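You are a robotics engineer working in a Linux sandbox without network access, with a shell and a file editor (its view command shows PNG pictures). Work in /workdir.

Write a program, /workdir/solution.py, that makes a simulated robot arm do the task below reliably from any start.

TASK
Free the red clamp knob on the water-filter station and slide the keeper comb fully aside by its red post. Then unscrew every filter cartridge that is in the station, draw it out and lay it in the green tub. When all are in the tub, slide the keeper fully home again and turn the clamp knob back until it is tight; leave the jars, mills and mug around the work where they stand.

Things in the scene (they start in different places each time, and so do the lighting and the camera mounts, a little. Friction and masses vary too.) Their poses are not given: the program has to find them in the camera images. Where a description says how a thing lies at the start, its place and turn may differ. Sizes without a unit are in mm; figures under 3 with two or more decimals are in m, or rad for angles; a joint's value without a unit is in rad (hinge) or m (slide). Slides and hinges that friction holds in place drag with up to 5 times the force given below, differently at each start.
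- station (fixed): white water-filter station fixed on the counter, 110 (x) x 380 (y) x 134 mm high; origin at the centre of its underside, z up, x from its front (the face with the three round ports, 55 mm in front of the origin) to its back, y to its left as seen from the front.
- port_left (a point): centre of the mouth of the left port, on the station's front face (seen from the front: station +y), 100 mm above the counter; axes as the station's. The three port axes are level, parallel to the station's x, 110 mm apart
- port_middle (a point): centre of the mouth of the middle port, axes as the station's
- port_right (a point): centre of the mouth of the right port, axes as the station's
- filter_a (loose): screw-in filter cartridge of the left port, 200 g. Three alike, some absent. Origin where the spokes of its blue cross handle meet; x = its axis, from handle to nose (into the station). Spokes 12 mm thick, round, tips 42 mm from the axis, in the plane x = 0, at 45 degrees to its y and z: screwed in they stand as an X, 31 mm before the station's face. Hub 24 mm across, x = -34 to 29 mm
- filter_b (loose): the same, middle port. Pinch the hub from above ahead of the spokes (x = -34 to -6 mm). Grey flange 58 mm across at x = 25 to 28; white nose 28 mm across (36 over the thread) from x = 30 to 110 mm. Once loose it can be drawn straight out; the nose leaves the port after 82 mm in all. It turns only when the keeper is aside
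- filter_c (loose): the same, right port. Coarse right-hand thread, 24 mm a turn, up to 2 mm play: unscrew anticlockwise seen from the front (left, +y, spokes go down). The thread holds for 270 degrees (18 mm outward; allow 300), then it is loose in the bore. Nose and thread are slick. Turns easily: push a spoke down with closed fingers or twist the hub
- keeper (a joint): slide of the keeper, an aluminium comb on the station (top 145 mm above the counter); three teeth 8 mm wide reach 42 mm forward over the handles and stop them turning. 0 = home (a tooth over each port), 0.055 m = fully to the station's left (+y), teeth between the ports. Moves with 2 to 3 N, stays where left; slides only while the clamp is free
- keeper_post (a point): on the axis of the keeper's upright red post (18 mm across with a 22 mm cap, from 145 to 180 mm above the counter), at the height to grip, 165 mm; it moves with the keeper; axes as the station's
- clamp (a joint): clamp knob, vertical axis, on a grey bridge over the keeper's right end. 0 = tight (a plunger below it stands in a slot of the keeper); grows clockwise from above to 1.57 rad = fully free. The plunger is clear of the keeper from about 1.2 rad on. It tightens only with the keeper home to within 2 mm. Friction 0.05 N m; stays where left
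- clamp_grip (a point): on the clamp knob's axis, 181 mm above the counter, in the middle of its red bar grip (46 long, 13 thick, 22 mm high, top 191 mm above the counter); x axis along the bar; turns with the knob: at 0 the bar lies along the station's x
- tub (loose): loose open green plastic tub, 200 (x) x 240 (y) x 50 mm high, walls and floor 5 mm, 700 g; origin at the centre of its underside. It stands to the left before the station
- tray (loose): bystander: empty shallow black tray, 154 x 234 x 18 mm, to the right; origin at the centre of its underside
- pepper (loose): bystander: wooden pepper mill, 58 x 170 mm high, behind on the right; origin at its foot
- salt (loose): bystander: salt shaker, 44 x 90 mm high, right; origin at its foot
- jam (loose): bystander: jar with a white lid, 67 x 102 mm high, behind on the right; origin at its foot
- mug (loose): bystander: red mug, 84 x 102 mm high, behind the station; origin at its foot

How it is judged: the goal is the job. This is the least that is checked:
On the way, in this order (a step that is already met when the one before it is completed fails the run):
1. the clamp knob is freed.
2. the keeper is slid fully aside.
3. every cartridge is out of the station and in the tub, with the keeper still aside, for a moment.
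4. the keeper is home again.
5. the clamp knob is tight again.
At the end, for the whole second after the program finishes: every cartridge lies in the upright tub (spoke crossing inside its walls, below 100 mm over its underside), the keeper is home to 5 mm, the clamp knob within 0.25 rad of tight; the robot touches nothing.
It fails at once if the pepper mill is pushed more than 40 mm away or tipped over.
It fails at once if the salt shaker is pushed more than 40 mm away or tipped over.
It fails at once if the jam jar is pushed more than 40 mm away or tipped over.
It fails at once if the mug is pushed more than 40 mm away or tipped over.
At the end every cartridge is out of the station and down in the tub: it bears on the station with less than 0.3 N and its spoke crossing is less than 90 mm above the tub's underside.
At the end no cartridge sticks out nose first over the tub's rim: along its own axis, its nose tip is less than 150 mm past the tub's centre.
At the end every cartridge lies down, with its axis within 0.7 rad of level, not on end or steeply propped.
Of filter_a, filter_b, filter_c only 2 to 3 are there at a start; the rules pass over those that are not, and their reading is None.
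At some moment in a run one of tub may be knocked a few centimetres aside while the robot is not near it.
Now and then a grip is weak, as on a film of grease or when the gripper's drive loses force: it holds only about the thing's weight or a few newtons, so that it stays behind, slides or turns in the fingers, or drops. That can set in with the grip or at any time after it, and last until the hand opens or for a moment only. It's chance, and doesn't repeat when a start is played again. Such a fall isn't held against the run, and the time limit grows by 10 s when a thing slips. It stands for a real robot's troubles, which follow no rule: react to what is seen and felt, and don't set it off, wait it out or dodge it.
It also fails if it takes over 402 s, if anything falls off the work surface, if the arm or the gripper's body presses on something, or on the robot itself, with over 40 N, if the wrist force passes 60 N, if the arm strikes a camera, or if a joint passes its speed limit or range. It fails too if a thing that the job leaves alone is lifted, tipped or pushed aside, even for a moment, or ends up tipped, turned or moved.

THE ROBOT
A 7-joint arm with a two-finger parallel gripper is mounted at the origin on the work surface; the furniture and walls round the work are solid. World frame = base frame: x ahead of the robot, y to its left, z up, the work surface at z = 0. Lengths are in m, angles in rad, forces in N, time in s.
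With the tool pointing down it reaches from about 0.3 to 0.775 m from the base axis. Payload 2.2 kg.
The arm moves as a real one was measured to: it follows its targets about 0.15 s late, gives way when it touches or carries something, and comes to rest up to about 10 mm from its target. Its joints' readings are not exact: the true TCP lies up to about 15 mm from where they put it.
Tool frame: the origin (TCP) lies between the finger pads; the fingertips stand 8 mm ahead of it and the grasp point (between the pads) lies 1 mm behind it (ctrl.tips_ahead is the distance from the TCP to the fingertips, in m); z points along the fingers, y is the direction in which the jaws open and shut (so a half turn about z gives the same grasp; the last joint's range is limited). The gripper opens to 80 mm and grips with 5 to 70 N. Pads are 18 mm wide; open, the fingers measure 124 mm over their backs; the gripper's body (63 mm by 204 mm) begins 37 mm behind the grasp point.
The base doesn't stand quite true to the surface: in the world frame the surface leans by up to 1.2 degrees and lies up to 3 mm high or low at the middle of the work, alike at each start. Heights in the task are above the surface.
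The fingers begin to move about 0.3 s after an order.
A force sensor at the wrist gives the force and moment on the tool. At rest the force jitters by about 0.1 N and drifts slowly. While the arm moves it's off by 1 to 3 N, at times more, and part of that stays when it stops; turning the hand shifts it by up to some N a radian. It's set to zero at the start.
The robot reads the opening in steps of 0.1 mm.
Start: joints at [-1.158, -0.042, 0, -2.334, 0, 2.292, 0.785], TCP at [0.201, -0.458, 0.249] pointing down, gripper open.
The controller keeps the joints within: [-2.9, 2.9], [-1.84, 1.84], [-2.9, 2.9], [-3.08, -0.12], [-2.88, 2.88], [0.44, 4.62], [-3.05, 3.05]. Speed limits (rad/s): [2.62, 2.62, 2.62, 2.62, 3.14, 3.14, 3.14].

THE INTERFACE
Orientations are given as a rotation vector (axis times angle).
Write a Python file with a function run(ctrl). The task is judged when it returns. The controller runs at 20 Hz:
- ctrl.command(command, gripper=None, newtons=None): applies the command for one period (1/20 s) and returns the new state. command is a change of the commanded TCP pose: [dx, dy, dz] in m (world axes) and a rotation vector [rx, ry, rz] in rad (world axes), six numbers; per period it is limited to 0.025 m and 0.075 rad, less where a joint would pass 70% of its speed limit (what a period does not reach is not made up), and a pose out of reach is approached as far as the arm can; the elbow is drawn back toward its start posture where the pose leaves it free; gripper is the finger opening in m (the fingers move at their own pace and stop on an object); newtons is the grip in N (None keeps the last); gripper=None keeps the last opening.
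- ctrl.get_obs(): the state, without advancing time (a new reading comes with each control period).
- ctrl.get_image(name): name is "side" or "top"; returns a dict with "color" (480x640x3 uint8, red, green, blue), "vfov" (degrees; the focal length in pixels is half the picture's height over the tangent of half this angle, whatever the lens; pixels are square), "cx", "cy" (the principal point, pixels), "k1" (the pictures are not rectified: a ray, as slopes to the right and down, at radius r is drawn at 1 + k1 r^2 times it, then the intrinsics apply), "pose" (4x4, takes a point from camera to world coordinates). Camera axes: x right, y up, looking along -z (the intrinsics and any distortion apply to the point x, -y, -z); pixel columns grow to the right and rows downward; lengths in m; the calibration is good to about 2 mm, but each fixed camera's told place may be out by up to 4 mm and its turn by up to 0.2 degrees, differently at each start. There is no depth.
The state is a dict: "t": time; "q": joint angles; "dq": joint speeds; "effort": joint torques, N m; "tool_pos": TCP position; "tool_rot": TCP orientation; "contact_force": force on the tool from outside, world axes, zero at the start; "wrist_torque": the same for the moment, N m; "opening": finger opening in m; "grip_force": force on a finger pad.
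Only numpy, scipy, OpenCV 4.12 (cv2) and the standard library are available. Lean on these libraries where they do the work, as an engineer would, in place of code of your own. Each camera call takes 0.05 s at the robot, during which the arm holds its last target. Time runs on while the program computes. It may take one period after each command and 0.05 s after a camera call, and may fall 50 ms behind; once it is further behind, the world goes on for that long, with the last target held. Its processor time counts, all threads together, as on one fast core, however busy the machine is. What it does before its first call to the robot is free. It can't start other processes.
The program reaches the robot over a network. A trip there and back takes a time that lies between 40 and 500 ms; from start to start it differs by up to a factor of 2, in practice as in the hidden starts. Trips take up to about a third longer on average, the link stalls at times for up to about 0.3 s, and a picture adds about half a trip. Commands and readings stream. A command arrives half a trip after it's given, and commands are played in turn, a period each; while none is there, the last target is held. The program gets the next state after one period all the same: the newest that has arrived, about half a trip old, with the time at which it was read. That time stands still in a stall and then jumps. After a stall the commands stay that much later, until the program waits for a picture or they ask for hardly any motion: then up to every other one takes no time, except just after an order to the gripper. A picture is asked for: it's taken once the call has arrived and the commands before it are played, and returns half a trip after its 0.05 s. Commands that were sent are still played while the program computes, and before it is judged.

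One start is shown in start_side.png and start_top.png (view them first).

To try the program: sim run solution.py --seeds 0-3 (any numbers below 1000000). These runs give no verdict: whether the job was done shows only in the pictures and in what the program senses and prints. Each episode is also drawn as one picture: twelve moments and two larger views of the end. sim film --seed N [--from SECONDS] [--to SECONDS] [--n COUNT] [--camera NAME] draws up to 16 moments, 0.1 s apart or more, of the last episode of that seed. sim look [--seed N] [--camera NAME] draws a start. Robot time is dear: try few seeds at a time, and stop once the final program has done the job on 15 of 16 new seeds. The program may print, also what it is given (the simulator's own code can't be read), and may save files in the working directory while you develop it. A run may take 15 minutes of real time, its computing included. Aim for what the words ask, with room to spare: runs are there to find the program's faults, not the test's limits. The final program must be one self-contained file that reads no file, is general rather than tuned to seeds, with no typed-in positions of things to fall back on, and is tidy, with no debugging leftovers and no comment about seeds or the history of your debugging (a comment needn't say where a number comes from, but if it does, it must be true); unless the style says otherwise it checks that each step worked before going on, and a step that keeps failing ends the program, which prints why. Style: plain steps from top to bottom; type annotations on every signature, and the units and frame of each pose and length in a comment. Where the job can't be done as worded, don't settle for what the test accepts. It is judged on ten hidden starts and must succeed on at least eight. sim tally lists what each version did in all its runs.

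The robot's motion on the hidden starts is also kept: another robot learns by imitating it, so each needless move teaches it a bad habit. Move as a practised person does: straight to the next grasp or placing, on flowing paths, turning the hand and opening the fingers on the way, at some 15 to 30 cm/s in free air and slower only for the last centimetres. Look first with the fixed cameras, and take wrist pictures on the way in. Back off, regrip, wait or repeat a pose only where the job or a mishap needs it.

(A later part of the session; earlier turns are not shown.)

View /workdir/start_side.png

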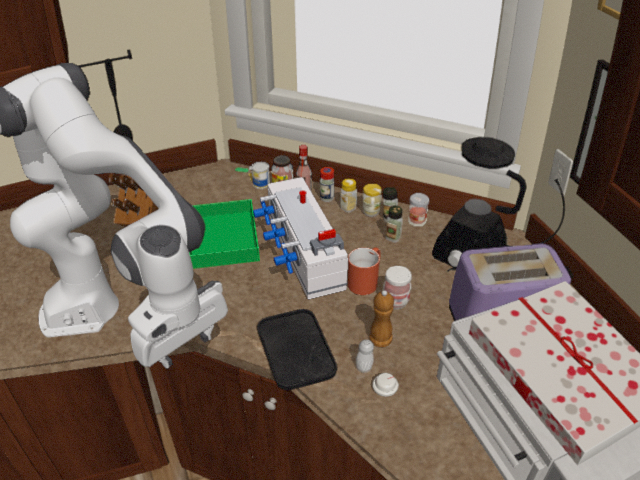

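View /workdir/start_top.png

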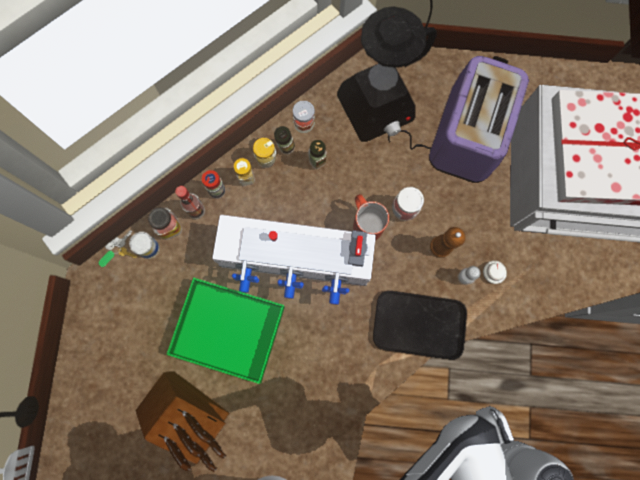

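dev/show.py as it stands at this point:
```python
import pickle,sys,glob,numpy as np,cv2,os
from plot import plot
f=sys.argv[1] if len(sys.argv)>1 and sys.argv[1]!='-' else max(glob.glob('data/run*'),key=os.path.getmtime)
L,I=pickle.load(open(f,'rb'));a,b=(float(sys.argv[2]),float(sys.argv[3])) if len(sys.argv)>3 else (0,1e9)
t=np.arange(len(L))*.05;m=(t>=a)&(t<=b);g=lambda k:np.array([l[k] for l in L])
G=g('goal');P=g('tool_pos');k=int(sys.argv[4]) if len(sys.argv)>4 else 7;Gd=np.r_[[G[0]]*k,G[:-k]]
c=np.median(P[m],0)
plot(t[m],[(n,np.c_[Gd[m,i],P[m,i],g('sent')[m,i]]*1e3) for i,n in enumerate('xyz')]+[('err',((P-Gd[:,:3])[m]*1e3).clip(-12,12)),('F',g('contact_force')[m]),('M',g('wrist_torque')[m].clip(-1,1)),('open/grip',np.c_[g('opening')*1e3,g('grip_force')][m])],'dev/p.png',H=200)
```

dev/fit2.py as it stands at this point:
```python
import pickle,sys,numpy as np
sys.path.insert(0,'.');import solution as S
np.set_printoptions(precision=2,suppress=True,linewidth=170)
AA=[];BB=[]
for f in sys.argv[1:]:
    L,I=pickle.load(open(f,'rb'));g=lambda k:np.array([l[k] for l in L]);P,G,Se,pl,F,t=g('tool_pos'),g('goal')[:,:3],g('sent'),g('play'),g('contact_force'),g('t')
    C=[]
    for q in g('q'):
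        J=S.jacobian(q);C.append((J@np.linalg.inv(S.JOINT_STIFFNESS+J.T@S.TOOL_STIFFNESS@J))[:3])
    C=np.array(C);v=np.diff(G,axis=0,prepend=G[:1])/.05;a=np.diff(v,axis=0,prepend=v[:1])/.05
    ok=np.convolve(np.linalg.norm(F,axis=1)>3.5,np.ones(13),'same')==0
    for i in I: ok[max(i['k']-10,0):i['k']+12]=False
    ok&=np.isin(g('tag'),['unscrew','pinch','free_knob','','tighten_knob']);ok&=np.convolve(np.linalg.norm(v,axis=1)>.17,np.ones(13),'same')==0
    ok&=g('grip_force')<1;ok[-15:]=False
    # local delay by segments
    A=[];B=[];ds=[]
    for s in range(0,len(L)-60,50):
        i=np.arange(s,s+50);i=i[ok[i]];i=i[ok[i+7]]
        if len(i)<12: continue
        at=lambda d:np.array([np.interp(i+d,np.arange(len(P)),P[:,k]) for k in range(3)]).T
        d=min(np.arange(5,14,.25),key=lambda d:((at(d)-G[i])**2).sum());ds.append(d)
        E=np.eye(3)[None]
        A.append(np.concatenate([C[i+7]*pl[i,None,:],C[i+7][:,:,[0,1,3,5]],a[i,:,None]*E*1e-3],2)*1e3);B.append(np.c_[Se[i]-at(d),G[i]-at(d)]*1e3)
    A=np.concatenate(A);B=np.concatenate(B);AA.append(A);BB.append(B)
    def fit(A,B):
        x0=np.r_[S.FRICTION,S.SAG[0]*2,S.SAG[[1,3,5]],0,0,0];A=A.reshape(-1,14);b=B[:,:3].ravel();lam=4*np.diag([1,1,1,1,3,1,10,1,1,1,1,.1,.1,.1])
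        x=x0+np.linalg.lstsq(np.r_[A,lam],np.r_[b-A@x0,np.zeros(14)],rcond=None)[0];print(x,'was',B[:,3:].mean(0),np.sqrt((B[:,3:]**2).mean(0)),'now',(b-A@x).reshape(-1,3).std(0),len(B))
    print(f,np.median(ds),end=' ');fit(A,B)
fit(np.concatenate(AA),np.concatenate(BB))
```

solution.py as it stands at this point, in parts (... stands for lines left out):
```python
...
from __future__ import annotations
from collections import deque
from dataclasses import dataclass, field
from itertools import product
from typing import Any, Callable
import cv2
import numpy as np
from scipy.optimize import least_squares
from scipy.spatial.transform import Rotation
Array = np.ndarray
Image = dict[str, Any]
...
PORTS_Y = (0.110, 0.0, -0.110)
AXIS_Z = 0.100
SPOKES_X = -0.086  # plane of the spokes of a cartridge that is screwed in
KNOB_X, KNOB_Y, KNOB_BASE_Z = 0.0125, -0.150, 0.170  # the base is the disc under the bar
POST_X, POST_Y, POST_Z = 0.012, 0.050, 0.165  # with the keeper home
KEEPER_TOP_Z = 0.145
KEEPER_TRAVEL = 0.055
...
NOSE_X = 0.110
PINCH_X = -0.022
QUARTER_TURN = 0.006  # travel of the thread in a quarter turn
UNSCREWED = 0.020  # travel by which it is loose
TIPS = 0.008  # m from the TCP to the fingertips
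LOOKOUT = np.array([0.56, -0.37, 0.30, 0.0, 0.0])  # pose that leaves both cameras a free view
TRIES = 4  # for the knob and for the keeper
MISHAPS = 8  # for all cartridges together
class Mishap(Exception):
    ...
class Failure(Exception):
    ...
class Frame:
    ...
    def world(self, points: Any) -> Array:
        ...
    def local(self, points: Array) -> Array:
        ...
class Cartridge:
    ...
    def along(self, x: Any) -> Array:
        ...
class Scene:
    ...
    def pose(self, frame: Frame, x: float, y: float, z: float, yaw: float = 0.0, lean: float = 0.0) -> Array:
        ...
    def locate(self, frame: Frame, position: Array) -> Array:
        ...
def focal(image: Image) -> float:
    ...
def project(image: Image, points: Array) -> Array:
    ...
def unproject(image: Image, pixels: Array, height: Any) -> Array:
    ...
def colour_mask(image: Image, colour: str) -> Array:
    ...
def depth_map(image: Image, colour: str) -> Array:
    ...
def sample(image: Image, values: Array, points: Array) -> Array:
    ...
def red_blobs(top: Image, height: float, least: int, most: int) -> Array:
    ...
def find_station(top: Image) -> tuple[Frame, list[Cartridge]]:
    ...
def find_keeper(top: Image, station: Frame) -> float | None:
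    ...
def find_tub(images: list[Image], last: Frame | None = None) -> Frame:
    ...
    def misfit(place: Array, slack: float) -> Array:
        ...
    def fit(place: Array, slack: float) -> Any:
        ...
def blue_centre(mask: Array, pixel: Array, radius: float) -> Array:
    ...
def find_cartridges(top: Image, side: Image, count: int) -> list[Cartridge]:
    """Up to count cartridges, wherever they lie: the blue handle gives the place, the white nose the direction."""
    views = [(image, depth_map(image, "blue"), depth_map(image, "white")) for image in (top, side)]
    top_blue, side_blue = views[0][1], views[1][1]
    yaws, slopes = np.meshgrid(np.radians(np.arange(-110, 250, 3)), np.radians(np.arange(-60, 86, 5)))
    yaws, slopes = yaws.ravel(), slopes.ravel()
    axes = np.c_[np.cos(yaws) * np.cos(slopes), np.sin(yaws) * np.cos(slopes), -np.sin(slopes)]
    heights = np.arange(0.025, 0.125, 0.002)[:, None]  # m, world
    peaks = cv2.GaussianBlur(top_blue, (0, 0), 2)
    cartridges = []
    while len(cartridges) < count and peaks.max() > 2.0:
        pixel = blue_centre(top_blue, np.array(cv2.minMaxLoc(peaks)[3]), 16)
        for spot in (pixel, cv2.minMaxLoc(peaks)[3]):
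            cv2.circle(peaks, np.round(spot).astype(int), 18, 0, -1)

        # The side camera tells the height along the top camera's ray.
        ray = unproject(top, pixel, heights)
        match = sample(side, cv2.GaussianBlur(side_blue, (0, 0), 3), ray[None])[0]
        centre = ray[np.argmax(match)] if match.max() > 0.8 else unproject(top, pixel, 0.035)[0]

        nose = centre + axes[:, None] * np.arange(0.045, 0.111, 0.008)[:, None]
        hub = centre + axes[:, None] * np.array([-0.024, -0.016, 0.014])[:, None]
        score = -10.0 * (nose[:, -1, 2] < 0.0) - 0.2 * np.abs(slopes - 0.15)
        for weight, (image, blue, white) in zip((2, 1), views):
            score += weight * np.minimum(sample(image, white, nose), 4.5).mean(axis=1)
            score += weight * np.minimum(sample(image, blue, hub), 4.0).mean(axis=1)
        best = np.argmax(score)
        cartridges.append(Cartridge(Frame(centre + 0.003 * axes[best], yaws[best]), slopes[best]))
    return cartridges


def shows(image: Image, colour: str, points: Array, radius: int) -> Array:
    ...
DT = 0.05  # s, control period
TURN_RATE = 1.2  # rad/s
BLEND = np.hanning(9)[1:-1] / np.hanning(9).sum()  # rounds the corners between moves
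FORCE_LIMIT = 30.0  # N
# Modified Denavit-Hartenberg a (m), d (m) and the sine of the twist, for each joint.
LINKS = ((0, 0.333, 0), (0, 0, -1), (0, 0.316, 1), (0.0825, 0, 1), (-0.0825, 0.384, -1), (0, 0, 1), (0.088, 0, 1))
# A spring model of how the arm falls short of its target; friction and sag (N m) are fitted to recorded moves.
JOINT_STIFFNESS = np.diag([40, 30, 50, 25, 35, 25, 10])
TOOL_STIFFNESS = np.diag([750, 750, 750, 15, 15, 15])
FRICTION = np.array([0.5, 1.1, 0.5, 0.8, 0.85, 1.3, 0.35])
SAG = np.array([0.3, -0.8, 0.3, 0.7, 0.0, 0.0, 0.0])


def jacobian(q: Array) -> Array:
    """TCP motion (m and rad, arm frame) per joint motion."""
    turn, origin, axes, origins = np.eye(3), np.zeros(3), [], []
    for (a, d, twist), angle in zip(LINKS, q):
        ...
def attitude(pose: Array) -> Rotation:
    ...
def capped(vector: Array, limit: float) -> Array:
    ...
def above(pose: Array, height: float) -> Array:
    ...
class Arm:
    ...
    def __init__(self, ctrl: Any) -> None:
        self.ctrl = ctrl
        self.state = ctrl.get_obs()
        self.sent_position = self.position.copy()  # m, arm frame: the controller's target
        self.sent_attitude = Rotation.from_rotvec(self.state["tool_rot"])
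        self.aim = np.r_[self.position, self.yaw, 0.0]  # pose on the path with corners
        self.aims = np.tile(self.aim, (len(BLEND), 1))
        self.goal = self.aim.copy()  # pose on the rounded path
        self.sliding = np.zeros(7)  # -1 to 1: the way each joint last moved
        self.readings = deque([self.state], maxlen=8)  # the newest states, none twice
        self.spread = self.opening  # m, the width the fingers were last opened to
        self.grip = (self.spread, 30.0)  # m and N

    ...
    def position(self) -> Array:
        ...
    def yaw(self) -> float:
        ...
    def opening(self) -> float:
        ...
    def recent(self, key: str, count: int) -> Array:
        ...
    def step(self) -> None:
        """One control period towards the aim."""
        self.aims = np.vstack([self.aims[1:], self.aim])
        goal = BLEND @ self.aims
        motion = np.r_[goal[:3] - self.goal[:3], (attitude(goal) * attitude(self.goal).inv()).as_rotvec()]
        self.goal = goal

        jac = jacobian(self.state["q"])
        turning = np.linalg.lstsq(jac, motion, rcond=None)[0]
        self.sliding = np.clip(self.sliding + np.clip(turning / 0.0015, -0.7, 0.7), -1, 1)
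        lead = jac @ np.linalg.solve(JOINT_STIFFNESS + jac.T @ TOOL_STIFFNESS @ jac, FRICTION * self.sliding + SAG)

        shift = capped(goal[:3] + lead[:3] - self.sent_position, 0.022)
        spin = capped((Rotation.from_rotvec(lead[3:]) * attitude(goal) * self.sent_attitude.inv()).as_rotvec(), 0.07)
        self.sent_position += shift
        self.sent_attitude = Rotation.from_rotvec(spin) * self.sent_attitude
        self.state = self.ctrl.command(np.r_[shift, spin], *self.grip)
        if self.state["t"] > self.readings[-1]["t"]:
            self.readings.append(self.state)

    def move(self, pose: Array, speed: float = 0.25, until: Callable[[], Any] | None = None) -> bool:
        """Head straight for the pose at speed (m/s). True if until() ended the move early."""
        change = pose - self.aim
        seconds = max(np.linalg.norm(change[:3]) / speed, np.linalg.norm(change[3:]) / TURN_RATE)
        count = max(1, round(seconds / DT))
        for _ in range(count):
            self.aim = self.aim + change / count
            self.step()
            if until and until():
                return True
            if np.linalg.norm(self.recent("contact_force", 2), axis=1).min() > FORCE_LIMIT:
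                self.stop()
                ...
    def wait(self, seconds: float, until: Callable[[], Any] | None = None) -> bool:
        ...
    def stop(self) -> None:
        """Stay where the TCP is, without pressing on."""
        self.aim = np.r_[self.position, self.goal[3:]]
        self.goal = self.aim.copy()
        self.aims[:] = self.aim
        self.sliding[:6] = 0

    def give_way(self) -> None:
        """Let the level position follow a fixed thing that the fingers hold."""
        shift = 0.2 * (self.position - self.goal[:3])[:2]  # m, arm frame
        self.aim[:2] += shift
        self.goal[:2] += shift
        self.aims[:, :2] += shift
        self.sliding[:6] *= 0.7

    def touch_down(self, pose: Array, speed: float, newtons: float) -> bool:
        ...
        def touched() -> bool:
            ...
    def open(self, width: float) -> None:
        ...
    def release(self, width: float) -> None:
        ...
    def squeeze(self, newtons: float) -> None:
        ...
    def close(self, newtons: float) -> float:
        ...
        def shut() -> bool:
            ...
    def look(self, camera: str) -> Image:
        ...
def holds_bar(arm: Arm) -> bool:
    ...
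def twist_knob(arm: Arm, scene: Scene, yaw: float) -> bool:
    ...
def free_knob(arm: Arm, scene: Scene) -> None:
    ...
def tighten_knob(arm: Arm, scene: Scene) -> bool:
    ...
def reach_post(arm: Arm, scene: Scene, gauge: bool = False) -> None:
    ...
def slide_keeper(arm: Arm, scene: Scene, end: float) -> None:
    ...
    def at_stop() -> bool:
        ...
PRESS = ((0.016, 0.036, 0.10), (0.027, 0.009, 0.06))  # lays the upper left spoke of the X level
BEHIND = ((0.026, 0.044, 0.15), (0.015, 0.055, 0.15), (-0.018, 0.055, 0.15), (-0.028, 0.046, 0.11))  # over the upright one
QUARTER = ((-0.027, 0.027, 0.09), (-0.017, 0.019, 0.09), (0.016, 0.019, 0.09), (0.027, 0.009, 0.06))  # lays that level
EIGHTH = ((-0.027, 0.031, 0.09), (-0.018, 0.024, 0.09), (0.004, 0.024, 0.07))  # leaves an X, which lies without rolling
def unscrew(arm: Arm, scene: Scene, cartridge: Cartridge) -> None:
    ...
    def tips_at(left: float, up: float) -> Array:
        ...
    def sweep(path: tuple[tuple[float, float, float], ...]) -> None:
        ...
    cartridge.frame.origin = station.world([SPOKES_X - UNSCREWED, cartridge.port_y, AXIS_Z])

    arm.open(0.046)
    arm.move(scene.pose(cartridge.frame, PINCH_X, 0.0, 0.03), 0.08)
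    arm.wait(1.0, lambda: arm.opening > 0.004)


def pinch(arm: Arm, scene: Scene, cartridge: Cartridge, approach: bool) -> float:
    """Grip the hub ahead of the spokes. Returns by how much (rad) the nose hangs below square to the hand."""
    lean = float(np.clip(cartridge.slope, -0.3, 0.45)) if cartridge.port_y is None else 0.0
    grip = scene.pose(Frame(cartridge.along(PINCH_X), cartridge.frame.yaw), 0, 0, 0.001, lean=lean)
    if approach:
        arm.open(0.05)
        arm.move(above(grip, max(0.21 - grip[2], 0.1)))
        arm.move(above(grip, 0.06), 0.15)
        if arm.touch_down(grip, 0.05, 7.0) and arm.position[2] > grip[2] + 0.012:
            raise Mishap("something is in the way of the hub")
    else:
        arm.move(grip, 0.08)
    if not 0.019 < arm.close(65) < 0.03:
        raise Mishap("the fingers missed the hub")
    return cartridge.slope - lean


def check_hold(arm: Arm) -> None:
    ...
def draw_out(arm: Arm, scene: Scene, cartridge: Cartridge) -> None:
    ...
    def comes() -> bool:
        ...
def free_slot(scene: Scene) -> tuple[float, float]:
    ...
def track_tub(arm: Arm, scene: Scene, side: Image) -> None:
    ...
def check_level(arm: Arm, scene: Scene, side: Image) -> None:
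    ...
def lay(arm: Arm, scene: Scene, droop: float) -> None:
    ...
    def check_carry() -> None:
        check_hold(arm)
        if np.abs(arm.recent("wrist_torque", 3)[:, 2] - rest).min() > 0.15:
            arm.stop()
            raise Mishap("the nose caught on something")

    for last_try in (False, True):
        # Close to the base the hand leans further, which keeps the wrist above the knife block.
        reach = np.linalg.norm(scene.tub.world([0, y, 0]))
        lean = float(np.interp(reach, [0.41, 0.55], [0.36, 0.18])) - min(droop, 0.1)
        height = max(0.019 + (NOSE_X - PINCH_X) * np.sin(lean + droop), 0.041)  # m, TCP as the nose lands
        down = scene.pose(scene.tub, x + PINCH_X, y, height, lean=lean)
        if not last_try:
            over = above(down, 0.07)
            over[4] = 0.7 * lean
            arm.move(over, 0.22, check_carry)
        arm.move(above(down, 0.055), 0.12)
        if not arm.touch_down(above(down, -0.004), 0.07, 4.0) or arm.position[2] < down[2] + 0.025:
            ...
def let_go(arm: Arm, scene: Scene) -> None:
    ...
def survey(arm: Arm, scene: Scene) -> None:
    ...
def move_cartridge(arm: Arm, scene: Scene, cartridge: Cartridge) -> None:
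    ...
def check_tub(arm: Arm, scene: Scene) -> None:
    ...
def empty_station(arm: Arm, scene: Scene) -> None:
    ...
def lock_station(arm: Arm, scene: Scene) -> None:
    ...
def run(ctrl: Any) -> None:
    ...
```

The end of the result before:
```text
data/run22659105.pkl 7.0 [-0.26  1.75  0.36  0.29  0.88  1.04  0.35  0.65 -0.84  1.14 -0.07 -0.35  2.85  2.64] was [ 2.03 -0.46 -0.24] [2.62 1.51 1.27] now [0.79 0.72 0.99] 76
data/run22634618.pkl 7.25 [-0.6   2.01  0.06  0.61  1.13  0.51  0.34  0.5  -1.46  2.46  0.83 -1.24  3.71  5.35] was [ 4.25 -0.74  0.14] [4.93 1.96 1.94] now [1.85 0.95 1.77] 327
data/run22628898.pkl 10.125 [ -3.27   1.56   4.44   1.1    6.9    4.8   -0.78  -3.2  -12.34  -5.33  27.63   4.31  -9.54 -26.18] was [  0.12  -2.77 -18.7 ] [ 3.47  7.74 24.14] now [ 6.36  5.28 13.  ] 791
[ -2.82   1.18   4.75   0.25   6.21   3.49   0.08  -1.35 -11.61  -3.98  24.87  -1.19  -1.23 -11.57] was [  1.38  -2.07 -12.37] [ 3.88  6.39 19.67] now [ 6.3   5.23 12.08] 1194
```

```bash
cd /workdir; sed -i "s/    ok&=g('grip_force')<1;/    ok[840:]\&='28898' not in f\n    ok\&=g('grip_force')<1;/; s/lam=4\*/lam=15*/" dev/fit2.py; python3 dev/fit2.py data/run22659105.pkl data/run22634618.pkl data/run22628898.pkl;  python3 dev/show.py data/run22634618.pkl 55 100 7
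```

View /workdir/dev/p.png

```text
data/run22659105.pkl 7.0 [ 0.26  1.47  0.36  0.45  0.86  1.36  0.35  0.52 -0.78  1.01  0.02  0.06  2.56  1.45] was [ 2.03 -0.46 -0.24] [2.62 1.51 1.27] now [1.07 0.96 0.96] 76
data/run22634618.pkl 7.25 [-0.25  1.79  0.14  0.4   0.89  0.85  0.35  0.43 -1.01  2.06  0.2  -0.87  3.38  4.58] was [ 4.25 -0.74  0.14] [4.93 1.96 1.94] now [2.02 1.05 1.73] 327
data/run22628898.pkl 8.0 [ 0.32  1.4   0.46  0.81  0.86  1.48  0.35  0.52 -0.89  0.91  0.04  0.35  0.95  5.04] was [ 0.88 -0.46 -0.62] [2.72 2.85 2.88] now [2.08 2.74 2.09] 60
[-0.25  1.81  0.21  0.45  0.89  0.95  0.35  0.43 -1.06  1.84  0.18 -0.62  2.66  5.12] was [ 3.45 -0.66 -0.02] [4.39 2.03 2.  ] now [2.23 1.38 1.76] 463
```

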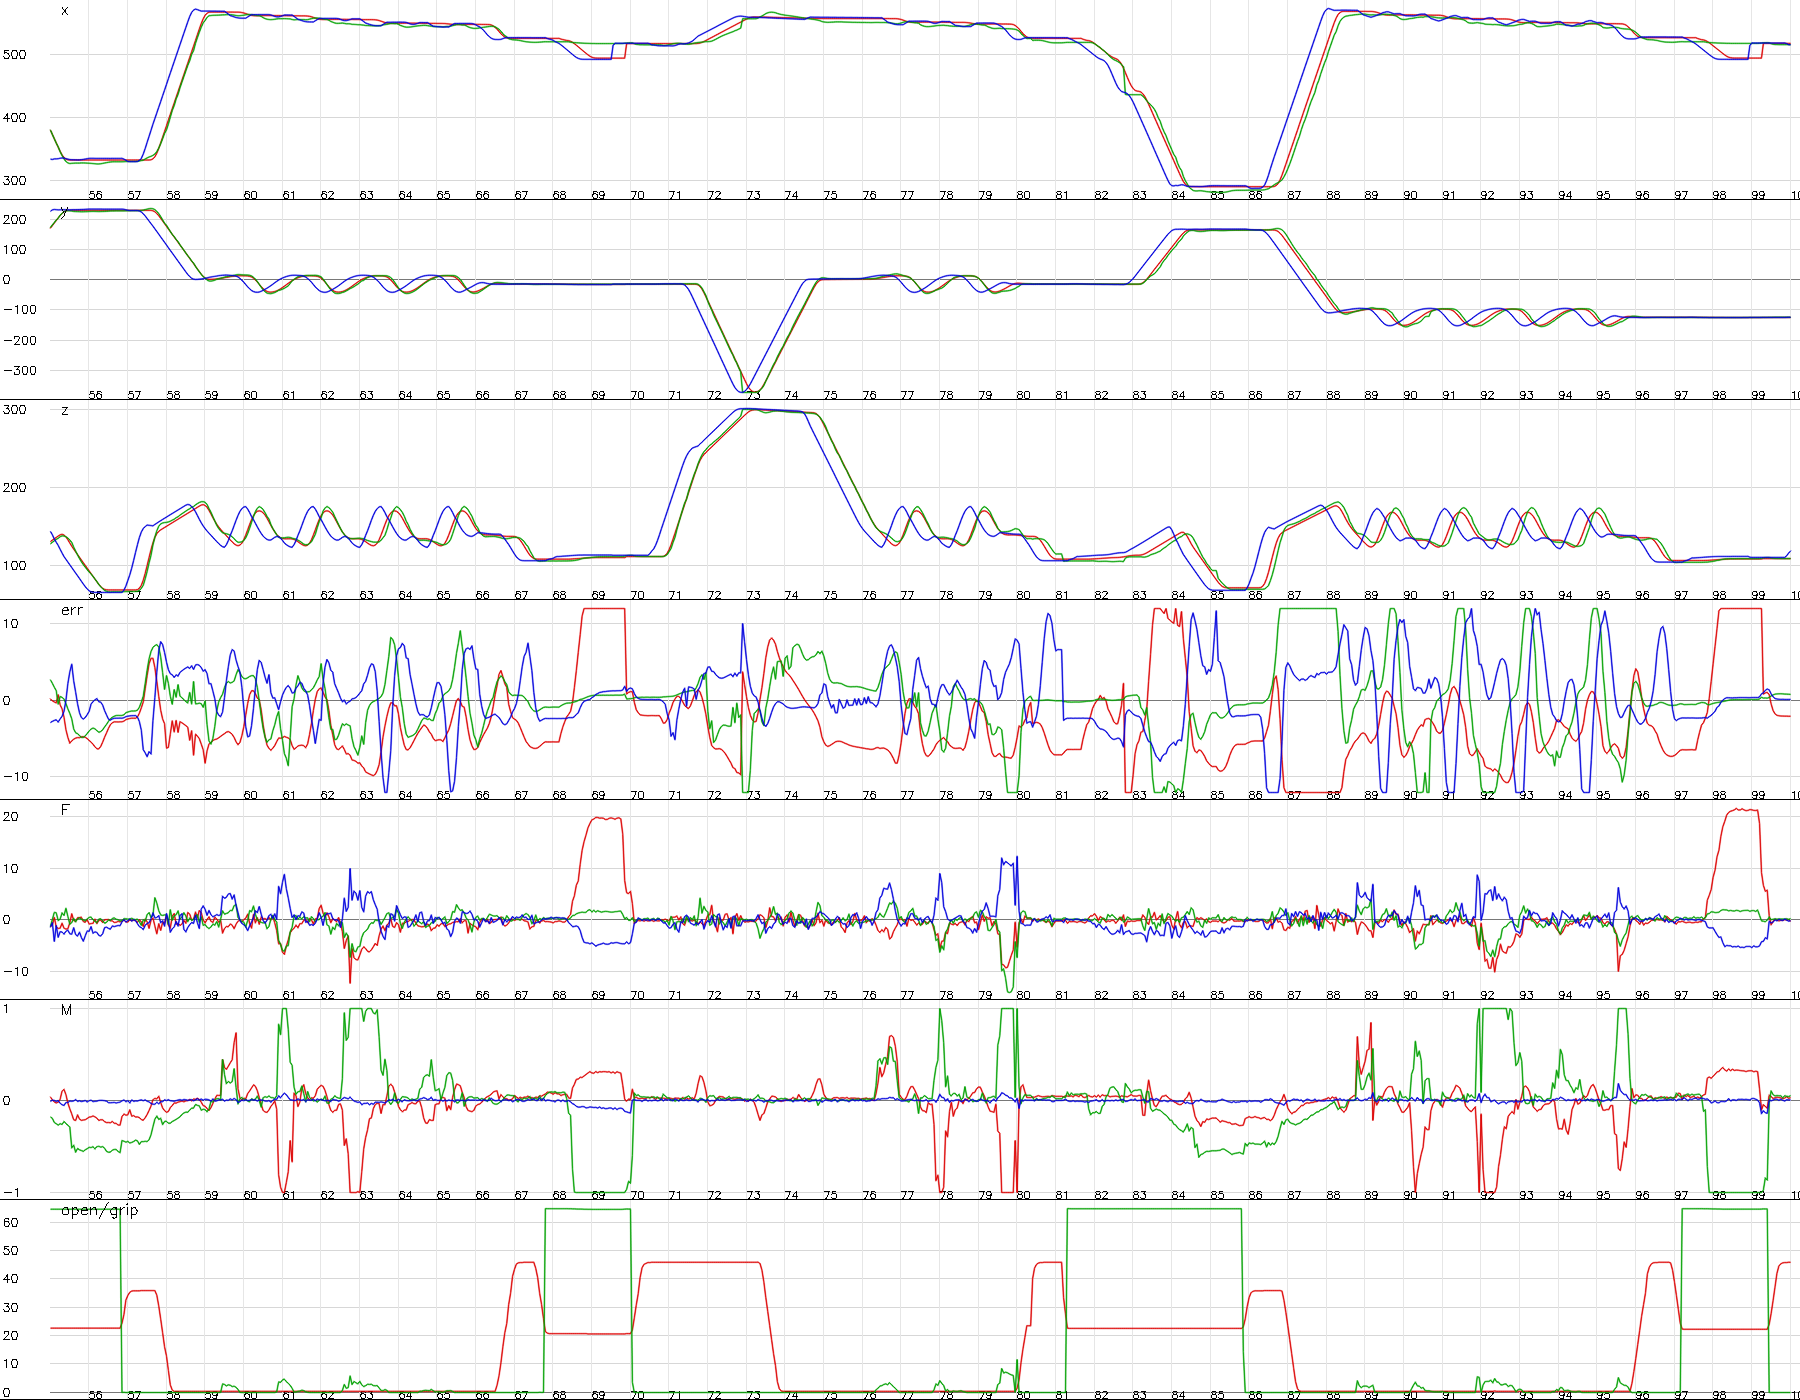

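```bash
cd /workdir; python3 - <<'E'
s=open('solution.py').read()
def rep(a,b):
    global s
    assert s.count(a)==1,(a,s.count(a));s=s.replace(a,b)
rep("FRICTION = np.array([0.5, 1.1, 0.5, 0.8, 0.85, 1.3, 0.35])\nSAG = np.array([0.3, -0.8, 0.3, 0.7, 0.0, 0.0, 0.0])",
"FRICTION = np.array([0.3, 1.45, 0.35, 0.55, 0.85, 1.35, 0.35])\nSAG = np.array([0.3, -0.8, 0.3, 1.0, 0.0, 0.0, 0.0])\nINERTIA = np.array([0.0, 0.0025, 0.003])  # s^2: m of lead per m/s^2, arm frame")
rep("""        self.sliding = np.zeros(7)""","""        self.goals = deque([self.goal] * 16, maxlen=16)  # the readings show one of these
        self.trim = np.zeros(5)  # pose offset that cancels the drift of the summed commands
        self.sliding = np.zeros(7)""")
rep("""        self.goal = goal

""","""        acceleration = (motion[:3] - (self.goals[-1] - self.goals[-2])[:3]) / DT**2
        self.goal = goal
        self.goals.append(goal.copy())

""")
rep("""        shift = capped(goal[:3] + lead[:3] - self.sent_position, 0.022)
        spin = capped((Rotation.from_rotvec(lead[3:]) * attitude(goal) * self.sent_attitude.inv()).as_rotvec(), 0.07)
""","""        lead[:3] += capped(INERTIA * acceleration, 0.005)

        target = goal + self.trim
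        shift = capped(target[:3] + lead[:3] - self.sent_position, 0.022)
        spin = capped((Rotation.from_rotvec(lead[3:]) * attitude(target) * self.sent_attitude.inv()).as_rotvec(), 0.07)
""")
rep("""SAG)

        lead""","""SAG)
        lead""")
rep("""            self.readings.append(self.state)

""","""            self.readings.append(self.state)
            self.adjust_trim()

    def adjust_trim(self) -> None:
        \"\"\"While the hand is free and empty, slowly cancel its distance from the path.\"\"\"
        if np.linalg.norm(self.recent("contact_force", 4), axis=1).max() > 3.0 or self.state["grip_force"] > 0.5:
            return
        _, lean, yaw = Rotation.from_rotvec(self.state["tool_rot"]).as_euler("xyz")
        errors = np.linspace(list(self.goals)[:-5], list(self.goals)[1:-4], 5).reshape(-1, 5) - [*self.position, yaw, lean]
        errors[:, 3] = (errors[:, 3] + np.pi) % (2 * np.pi) - np.pi
        nearest = errors[np.argmin(np.linalg.norm(errors * [1, 1, 1, 0.1, 0.1], axis=1))]
        self.trim += 0.025 * nearest

""")
rep("""        self.aims[:] = self.aim
""","""        self.aims[:] = self.aim
        self.goals.extend([self.aim.copy()] * len(self.goals))
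""")
rep("""        self.aims[:, :2] += shift
""","""        self.aims[:, :2] += shift
        self.goals = deque((goal + np.r_[shift, 0, 0, 0] for goal in self.goals), maxlen=len(self.goals))
""")
a=s.index("PRESS = (");b=s.index("def pinch(")
s=s[:a]+'''PRESS = ((0.013, 0.034, 0.10), (0.023, 0.007, 0.06))  # lays the upper left spoke of the X level
OVER = ((0.023, 0.042, 0.15), (0.012, 0.052, 0.15), (-0.022, 0.052, 0.15), (-0.032, 0.043, 0.11), (-0.032, 0.025, 0.08))
QUARTER = ((-0.008, 0.025, 0.08), (0.010, 0.020, 0.08), (0.023, 0.008, 0.06))  # follows the next spoke's tip down
EIGHTH = ((-0.008, 0.025, 0.07), (0.007, 0.023, 0.06))  # leaves an X, on which the cartridge lies without rolling


def unscrew(arm: Arm, scene: Scene, cartridge: Cartridge) -> None:
    """Wind the cartridge out of its thread with the shut fingers, and open them above its hub."""
    station = scene.station
    out = max(SPOKES_X - station.local(cartridge.frame.origin)[0], 0.0)  # m it has come out

    def tips_at(left: float, up: float) -> Array:
        x = SPOKES_X - min(out, UNSCREWED) + 0.002
        return scene.pose(station, x, cartridge.port_y + left, AXIS_Z + up + TIPS)

    def sweep(path: tuple[tuple[float, float, float], ...]) -> None:
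        for left, up, speed in path:
            arm.move(tips_at(left, up), speed)

    arm.squeeze(30)
    arm.move(tips_at(0.012, np.clip(scene.locate(station, arm.aim[:3])[2] - AXIS_Z - 0.02, 0.065, 0.09)))
    sweep(PRESS)
    for _ in range(max(1, round((UNSCREWED - out) / QUARTER_TURN))):
        arm.wait(0.15)
        out += QUARTER_TURN
        sweep(OVER + QUARTER)
    arm.wait(0.15)
    out = UNSCREWED
    sweep(OVER + EIGHTH)
    cartridge.frame.origin = station.world([SPOKES_X - UNSCREWED, cartridge.port_y, AXIS_Z])

    # The loose cartridge is slick: the fingers leave its spokes upwards, so as not to drag it.
    arm.wait(0.1)
    arm.move(tips_at(0.002, 0.038), 0.08)
    arm.open(0.046)
    arm.move(scene.pose(cartridge.frame, PINCH_X, 0.0, 0.044), 0.07)


'''+s[b:]
rep("arm.touch_down(above(down, -0.004), 0.07, 4.0)","arm.touch_down(above(down, -0.009), 0.07, 3.5)")
rep("np.arange(-110, 250, 3)","np.arange(-130, 230, 3)")
open('solution.py','w').write(s)
E
sim run dev/wrap.py --seeds 2-3 | tee dev/out.txt; python3 dev/strokes.py $(grep -o 'data/run.*pkl' dev/out.txt)
```

View /workdir/dev/p.png

```text
seed 2: ran (106.89 s, 0.42 s of it while the program computed)
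  peaks (forces smoothed over 0.04 s; joint_speed as a share of its limit): {'wrist_N': 32.04, 'joint_speed': 0.38}
  printed:
      twist_knob 4.5-6.5 F12 yaw -1.535 open 12.9
      free_knob 0.0-7.2 F14 shift [-0.3774 -6.6596  5.9344] rise 0.0000
      slide_keeper 9.9-13.4 F21 shift [-0.1974 -5.2638  5.9344] rise 0.0171
      unscrew 13.4-23.2 F9 
      pinch 23.2-24.7 F2 at [-130.5969   -0.2856   98.3669] open 22.9
      draw_out 24.7-26.2 F20 
    the thread still holds: taking a new look
      let_go 26.2-28.1 F20 
      survey 28.1-29.7 F4 [Cartridge(frame=Frame(origin=array([0.5591, 0.0113, 0.1   ]), yaw=-0.12825324475648303), slope=0.0, port_y=0.0, unscrewed=np.False_), Cartridge(frame=Frame(origin=array([ 0.5633, -0.1001,  0.1   ]), yaw=-0.12825324475648303), slope=0.0, port_y=-0.11, unscrewed=np.False_)] [] keeper 0.05523711222843555
      unscrew 29.7-36.6 F9 
      pinch 36.6-38.2 F2 at [-130.9544    0.0836   98.8574] open 23.0
      draw_out 38.2-39.5 F3 
      lay 39.7-43.0 F18 
      unscrew 43.0-49.3 F33 
    the hand ran into something: taking a new look
      let_go 49.3-50.2 F33 
      survey 50.2-51.5 F3 [Cartridge(frame=Frame(origin=array([ 0.5503, -0.0985,  0.1   ]), yaw=-0.12825324475648303), slope=0.0, port_y=-0.11, unscrewed=np.False_)] [array([[-0.0428,  0.0562,  0.0505],
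           [ 0.0655,  0.056 ,  0.0314]])] keeper 0.05523711222843555
      unscrew 51.5-57.9 F9 
      pinch 57.9-59.3 F1 at [-130.2594 -109.6844   98.4204] open 22.9
      draw_out 59.3-60.9 F20 
    the thread still holds: taking a new look
      let_go 60.9-62.6 F20 
      survey 62.6-63.9 F4 [Cartridge(frame=Frame(origin=array([ 0.545 , -0.0978,  0.1   ]), yaw=-0.12825324475648303), slope=0.0, port_y=-0.11, unscrewed=np.True_)] [array([[-0.0428,  0.0562,  0.0505],
           [ 0.0655,  0.056 ,  0.0314]])] keeper 0.05523711222843555
      pinch 63.9-67.9 F4 at [-128.0691 -109.962   100.4685] open 23.0
      draw_out 67.9-69.4 F20 
    the thread still holds: taking a new look
      let_go 69.4-71.2 F20 
      survey 71.2-72.5 F4 [Cartridge(frame=Frame(origin=array([ 0.5448, -0.0977,  0.1   ]), yaw=-0.12825324475648303), slope=0.0, port_y=-0.11, unscrewed=np.True_)] [array([[-0.0428,  0.0561,  0.0505],
           [ 0.0655,  0.0559,  0.0314]])] keeper 0.05523711222843555
      pinch 72.5-76.5 F3 at [-128.2865 -109.68    100.7573] open 22.9
      draw_out 76.5-78.0 F20 
    the thread still holds: taking a new look
      let_go 78.0-79.8 F20 
      survey 79.8-81.0 F3 [Cartridge(frame=Frame(origin=array([ 0.5446, -0.0977,  0.1   ]), yaw=-0.12825324475648303), slope=0.0, port_y=-0.11, unscrewed=np.True_)] [array([[-0.0428,  0.0561,  0.0505],
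           [ 0.0655,  0.0559,  0.0314]])] keeper 0.05523711222843555
      pinch 81.0-85.0 F4 at [-128.4452 -109.5408  100.4062] open 22.9
      draw_out 85.0-86.2 F7 
      lay 86.5-90.0 F14 
      check_tub 91.6-91.8 F2 
      slide_keeper 91.8-94.6 F21 shift [-0.2487 -5.6618  5.9344] rise 0.0171
      twist_knob 97.4-99.3 F7 yaw -0.021 open 12.9
      tighten_knob 94.6-100.2 F7 
    done: 2 cartridges in the tub, keeper home, knob tight
    /workdir/data/run22689059.pkl
seed 3: ran (129.43 s, 0.68 s of it while the program computed)
  peaks (forces smoothed over 0.04 s; joint_speed as a share of its limit): {'wrist_N': 34.76, 'joint_speed': 0.36}
  printed:
      twist_knob 4.7-6.6 F6 yaw -1.538 open 12.9
      free_knob 0.0-7.5 F15 shift [ 1.9957 -3.9579  6.413 ] rise 0.0000
      slide_keeper 10.3-14.1 F21 shift [ 1.9821 -2.5987  6.413 ] rise 0.0133
      unscrew 14.1-23.8 F25 
      pinch 23.8-25.2 F3 at [-130.5765  110.2916   98.6757] open 23.0
      draw_out 25.2-26.5 F3 
      lay 26.7-29.9 F13 
      unscrew 29.9-36.0 F36 
    the hand ran into something: taking a new look
      let_go 36.0-37.0 F36 
      survey 37.0-38.5 F3 [Cartridge(frame=Frame(origin=array([ 0.554 , -0.0099,  0.1   ]), yaw=0.010004947101550903), slope=0.0, port_y=0.0, unscrewed=np.False_), Cartridge(frame=Frame(origin=array([ 0.5676, -0.1197,  0.1   ]), yaw=0.010004947101550903), slope=0.0, port_y=-0.11, unscrewed=np.False_)] [array([[-0.0317,  0.0638,  0.0387],
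           [ 0.0776,  0.0709,  0.0292]])] keeper 0.05418530987995836
      unscrew 38.5-45.2 F14 
      pinch 45.2-46.8 F1 at [-130.0453    0.8749   97.9784] open 22.8
      draw_out 46.8-48.3 F20 
    the thread still holds: taking a new look
      let_go 48.3-50.2 F19 
      survey 50.2-51.7 F3 [Cartridge(frame=Frame(origin=array([ 0.5492, -0.0099,  0.1   ]), yaw=0.010004947101550903), slope=0.0, port_y=0.0, unscrewed=np.True_), Cartridge(frame=Frame(origin=array([ 0.5676, -0.1197,  0.1   ]), yaw=0.010004947101550903), slope=0.0, port_y=-0.11, unscrewed=np.False_)] [array([[-0.0306,  0.0642,  0.0387],
           [ 0.0784,  0.0751,  0.0292]])] keeper 0.05419687731590796
      pinch 51.7-56.1 F4 at [-127.6299    0.3999   99.5974] open 22.9
      draw_out 56.1-57.6 F20 
    the thread still holds: taking a new look
      let_go 57.6-59.4 F19 
      survey 59.4-61.0 F3 [Cartridge(frame=Frame(origin=array([ 0.549 , -0.0099,  0.1   ]), yaw=0.010004947101550903), slope=0.0, port_y=0.0, unscrewed=np.True_), Cartridge(frame=Frame(origin=array([ 0.5675, -0.1197,  0.1   ]), yaw=0.010004947101550903), slope=0.0, port_y=-0.11, unscrewed=np.False_)] [array([[-0.0304,  0.0638,  0.0407],
           [ 0.0786,  0.0747,  0.0312]])] keeper 0.05418530987995836
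      pinch 61.0-65.3 F4 at [-127.7279    0.343    99.5396] open 22.9
      draw_out 65.3-66.9 F20 
    the thread still holds: taking a new look
      let_go 66.9-68.7 F20 
      survey 68.7-70.2 F4 [Cartridge(frame=Frame(origin=array([ 0.5489, -0.0099,  0.1   ]), yaw=0.010004947101550903), slope=0.0, port_y=0.0, unscrewed=np.True_), Cartridge(frame=Frame(origin=array([ 0.5676, -0.1197,  0.1   ]), yaw=0.010004947101550903), slope=0.0, port_y=-0.11, unscrewed=np.False_)] [array([[-0.0307,  0.0642,  0.0387],
           [ 0.0783,  0.0751,  0.0292]])] keeper 0.05418530987995836
      pinch 70.2-74.6 F3 at [-128.1007    0.5009   99.6769] open 22.9
      draw_out 74.6-76.2 F20 
    the thread still holds: taking a new look
      let_go 76.2-78.0 F20 
      survey 78.0-79.5 F4 [Cartridge(frame=Frame(origin=array([ 0.5489, -0.0099,  0.1   ]), yaw=0.010004947101550903), slope=0.0, port_y=0.0, unscrewed=np.True_), Cartridge(frame=Frame(origin=array([ 0.5676, -0.1197,  0.1   ]), yaw=0.010004947101550903), slope=0.0, port_y=-0.11, unscrewed=np.False_)] [array([[-0.0306,  0.0642,  0.0387],
           [ 0.0784,  0.0751,  0.0292]])] keeper 0.05418530987995836
      pinch 79.5-84.0 F4 at [-128.4298    0.3659  100.4532] open 22.8
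      draw_out 84.0-85.5 F19 
    the thread still holds: taking a new look
      let_go 85.5-87.4 F19 
      survey 87.4-89.0 F4 [Cartridge(frame=Frame(origin=array([ 0.5476, -0.0099,  0.1   ]), yaw=0.010004947101550903), slope=0.0, port_y=0.0, unscrewed=np.True_), Cartridge(frame=Frame(origin=array([ 0.5675, -0.1197,  0.1   ]), yaw=0.010004947101550903), slope=0.0, port_y=-0.11, unscrewed=np.False_)] [array([[-0.0306,  0.0642,  0.0387],
           [ 0.0784,  0.0751,  0.0292]])] keeper 0.05418530987995836
      pinch 89.0-93.3 F3 at [-129.5775    0.608    99.9411] open 22.8
      draw_out 93.3-94.5 F3 
      lay 94.8-98.1 F5 
      unscrew 98.1-104.6 F34 
    the hand ran into something: taking a new look
      let_go 104.6-105.6 F35 
      survey 105.6-106.8 F3 [Cartridge(frame=Frame(origin=array([ 0.5553, -0.1199,  0.1   ]), yaw=0.010004947101550903), slope=0.0, port_y=-0.11, unscrewed=np.False_)] [array([[-0.0307,  0.0642,  0.0387],
           [ 0.0783,  0.0752,  0.0292]]), array([[-0.0397, -0.0324,  0.0367],
           [ 0.0647,  0.001 ,  0.0272]])] keeper 0.05418530987995836
      unscrew 106.8-113.2 F9 
      pinch 113.2-114.9 F1 at [-130.3013 -110.112    98.5898] open 22.9
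      draw_out 114.9-116.4 F20 
    the thread still holds: taking a new look
      let_go 116.4-118.2 F20 
      survey 118.2-119.4 F4 [Cartridge(frame=Frame(origin=array([ 0.5496, -0.1199,  0.1   ]), yaw=0.010004947101550903), slope=0.0, port_y=-0.11, unscrewed=np.True_)] [array([[-0.0307,  0.0642,  0.0387],
           [ 0.0783,  0.0752,  0.0292]]), array([[-0.0396, -0.0324,  0.0367],
           [ 0.0648,  0.001 ,  0.0272]])] keeper 0.05418530987995836
    stopped: the cartridges keep going astray
    /workdir/data/run22693817.pkl
seed 2 drawn, picture: /workdir/pics/film_16_2.png
seed 3 drawn, picture: /workdir/pics/film_16_3.png
2 run
```

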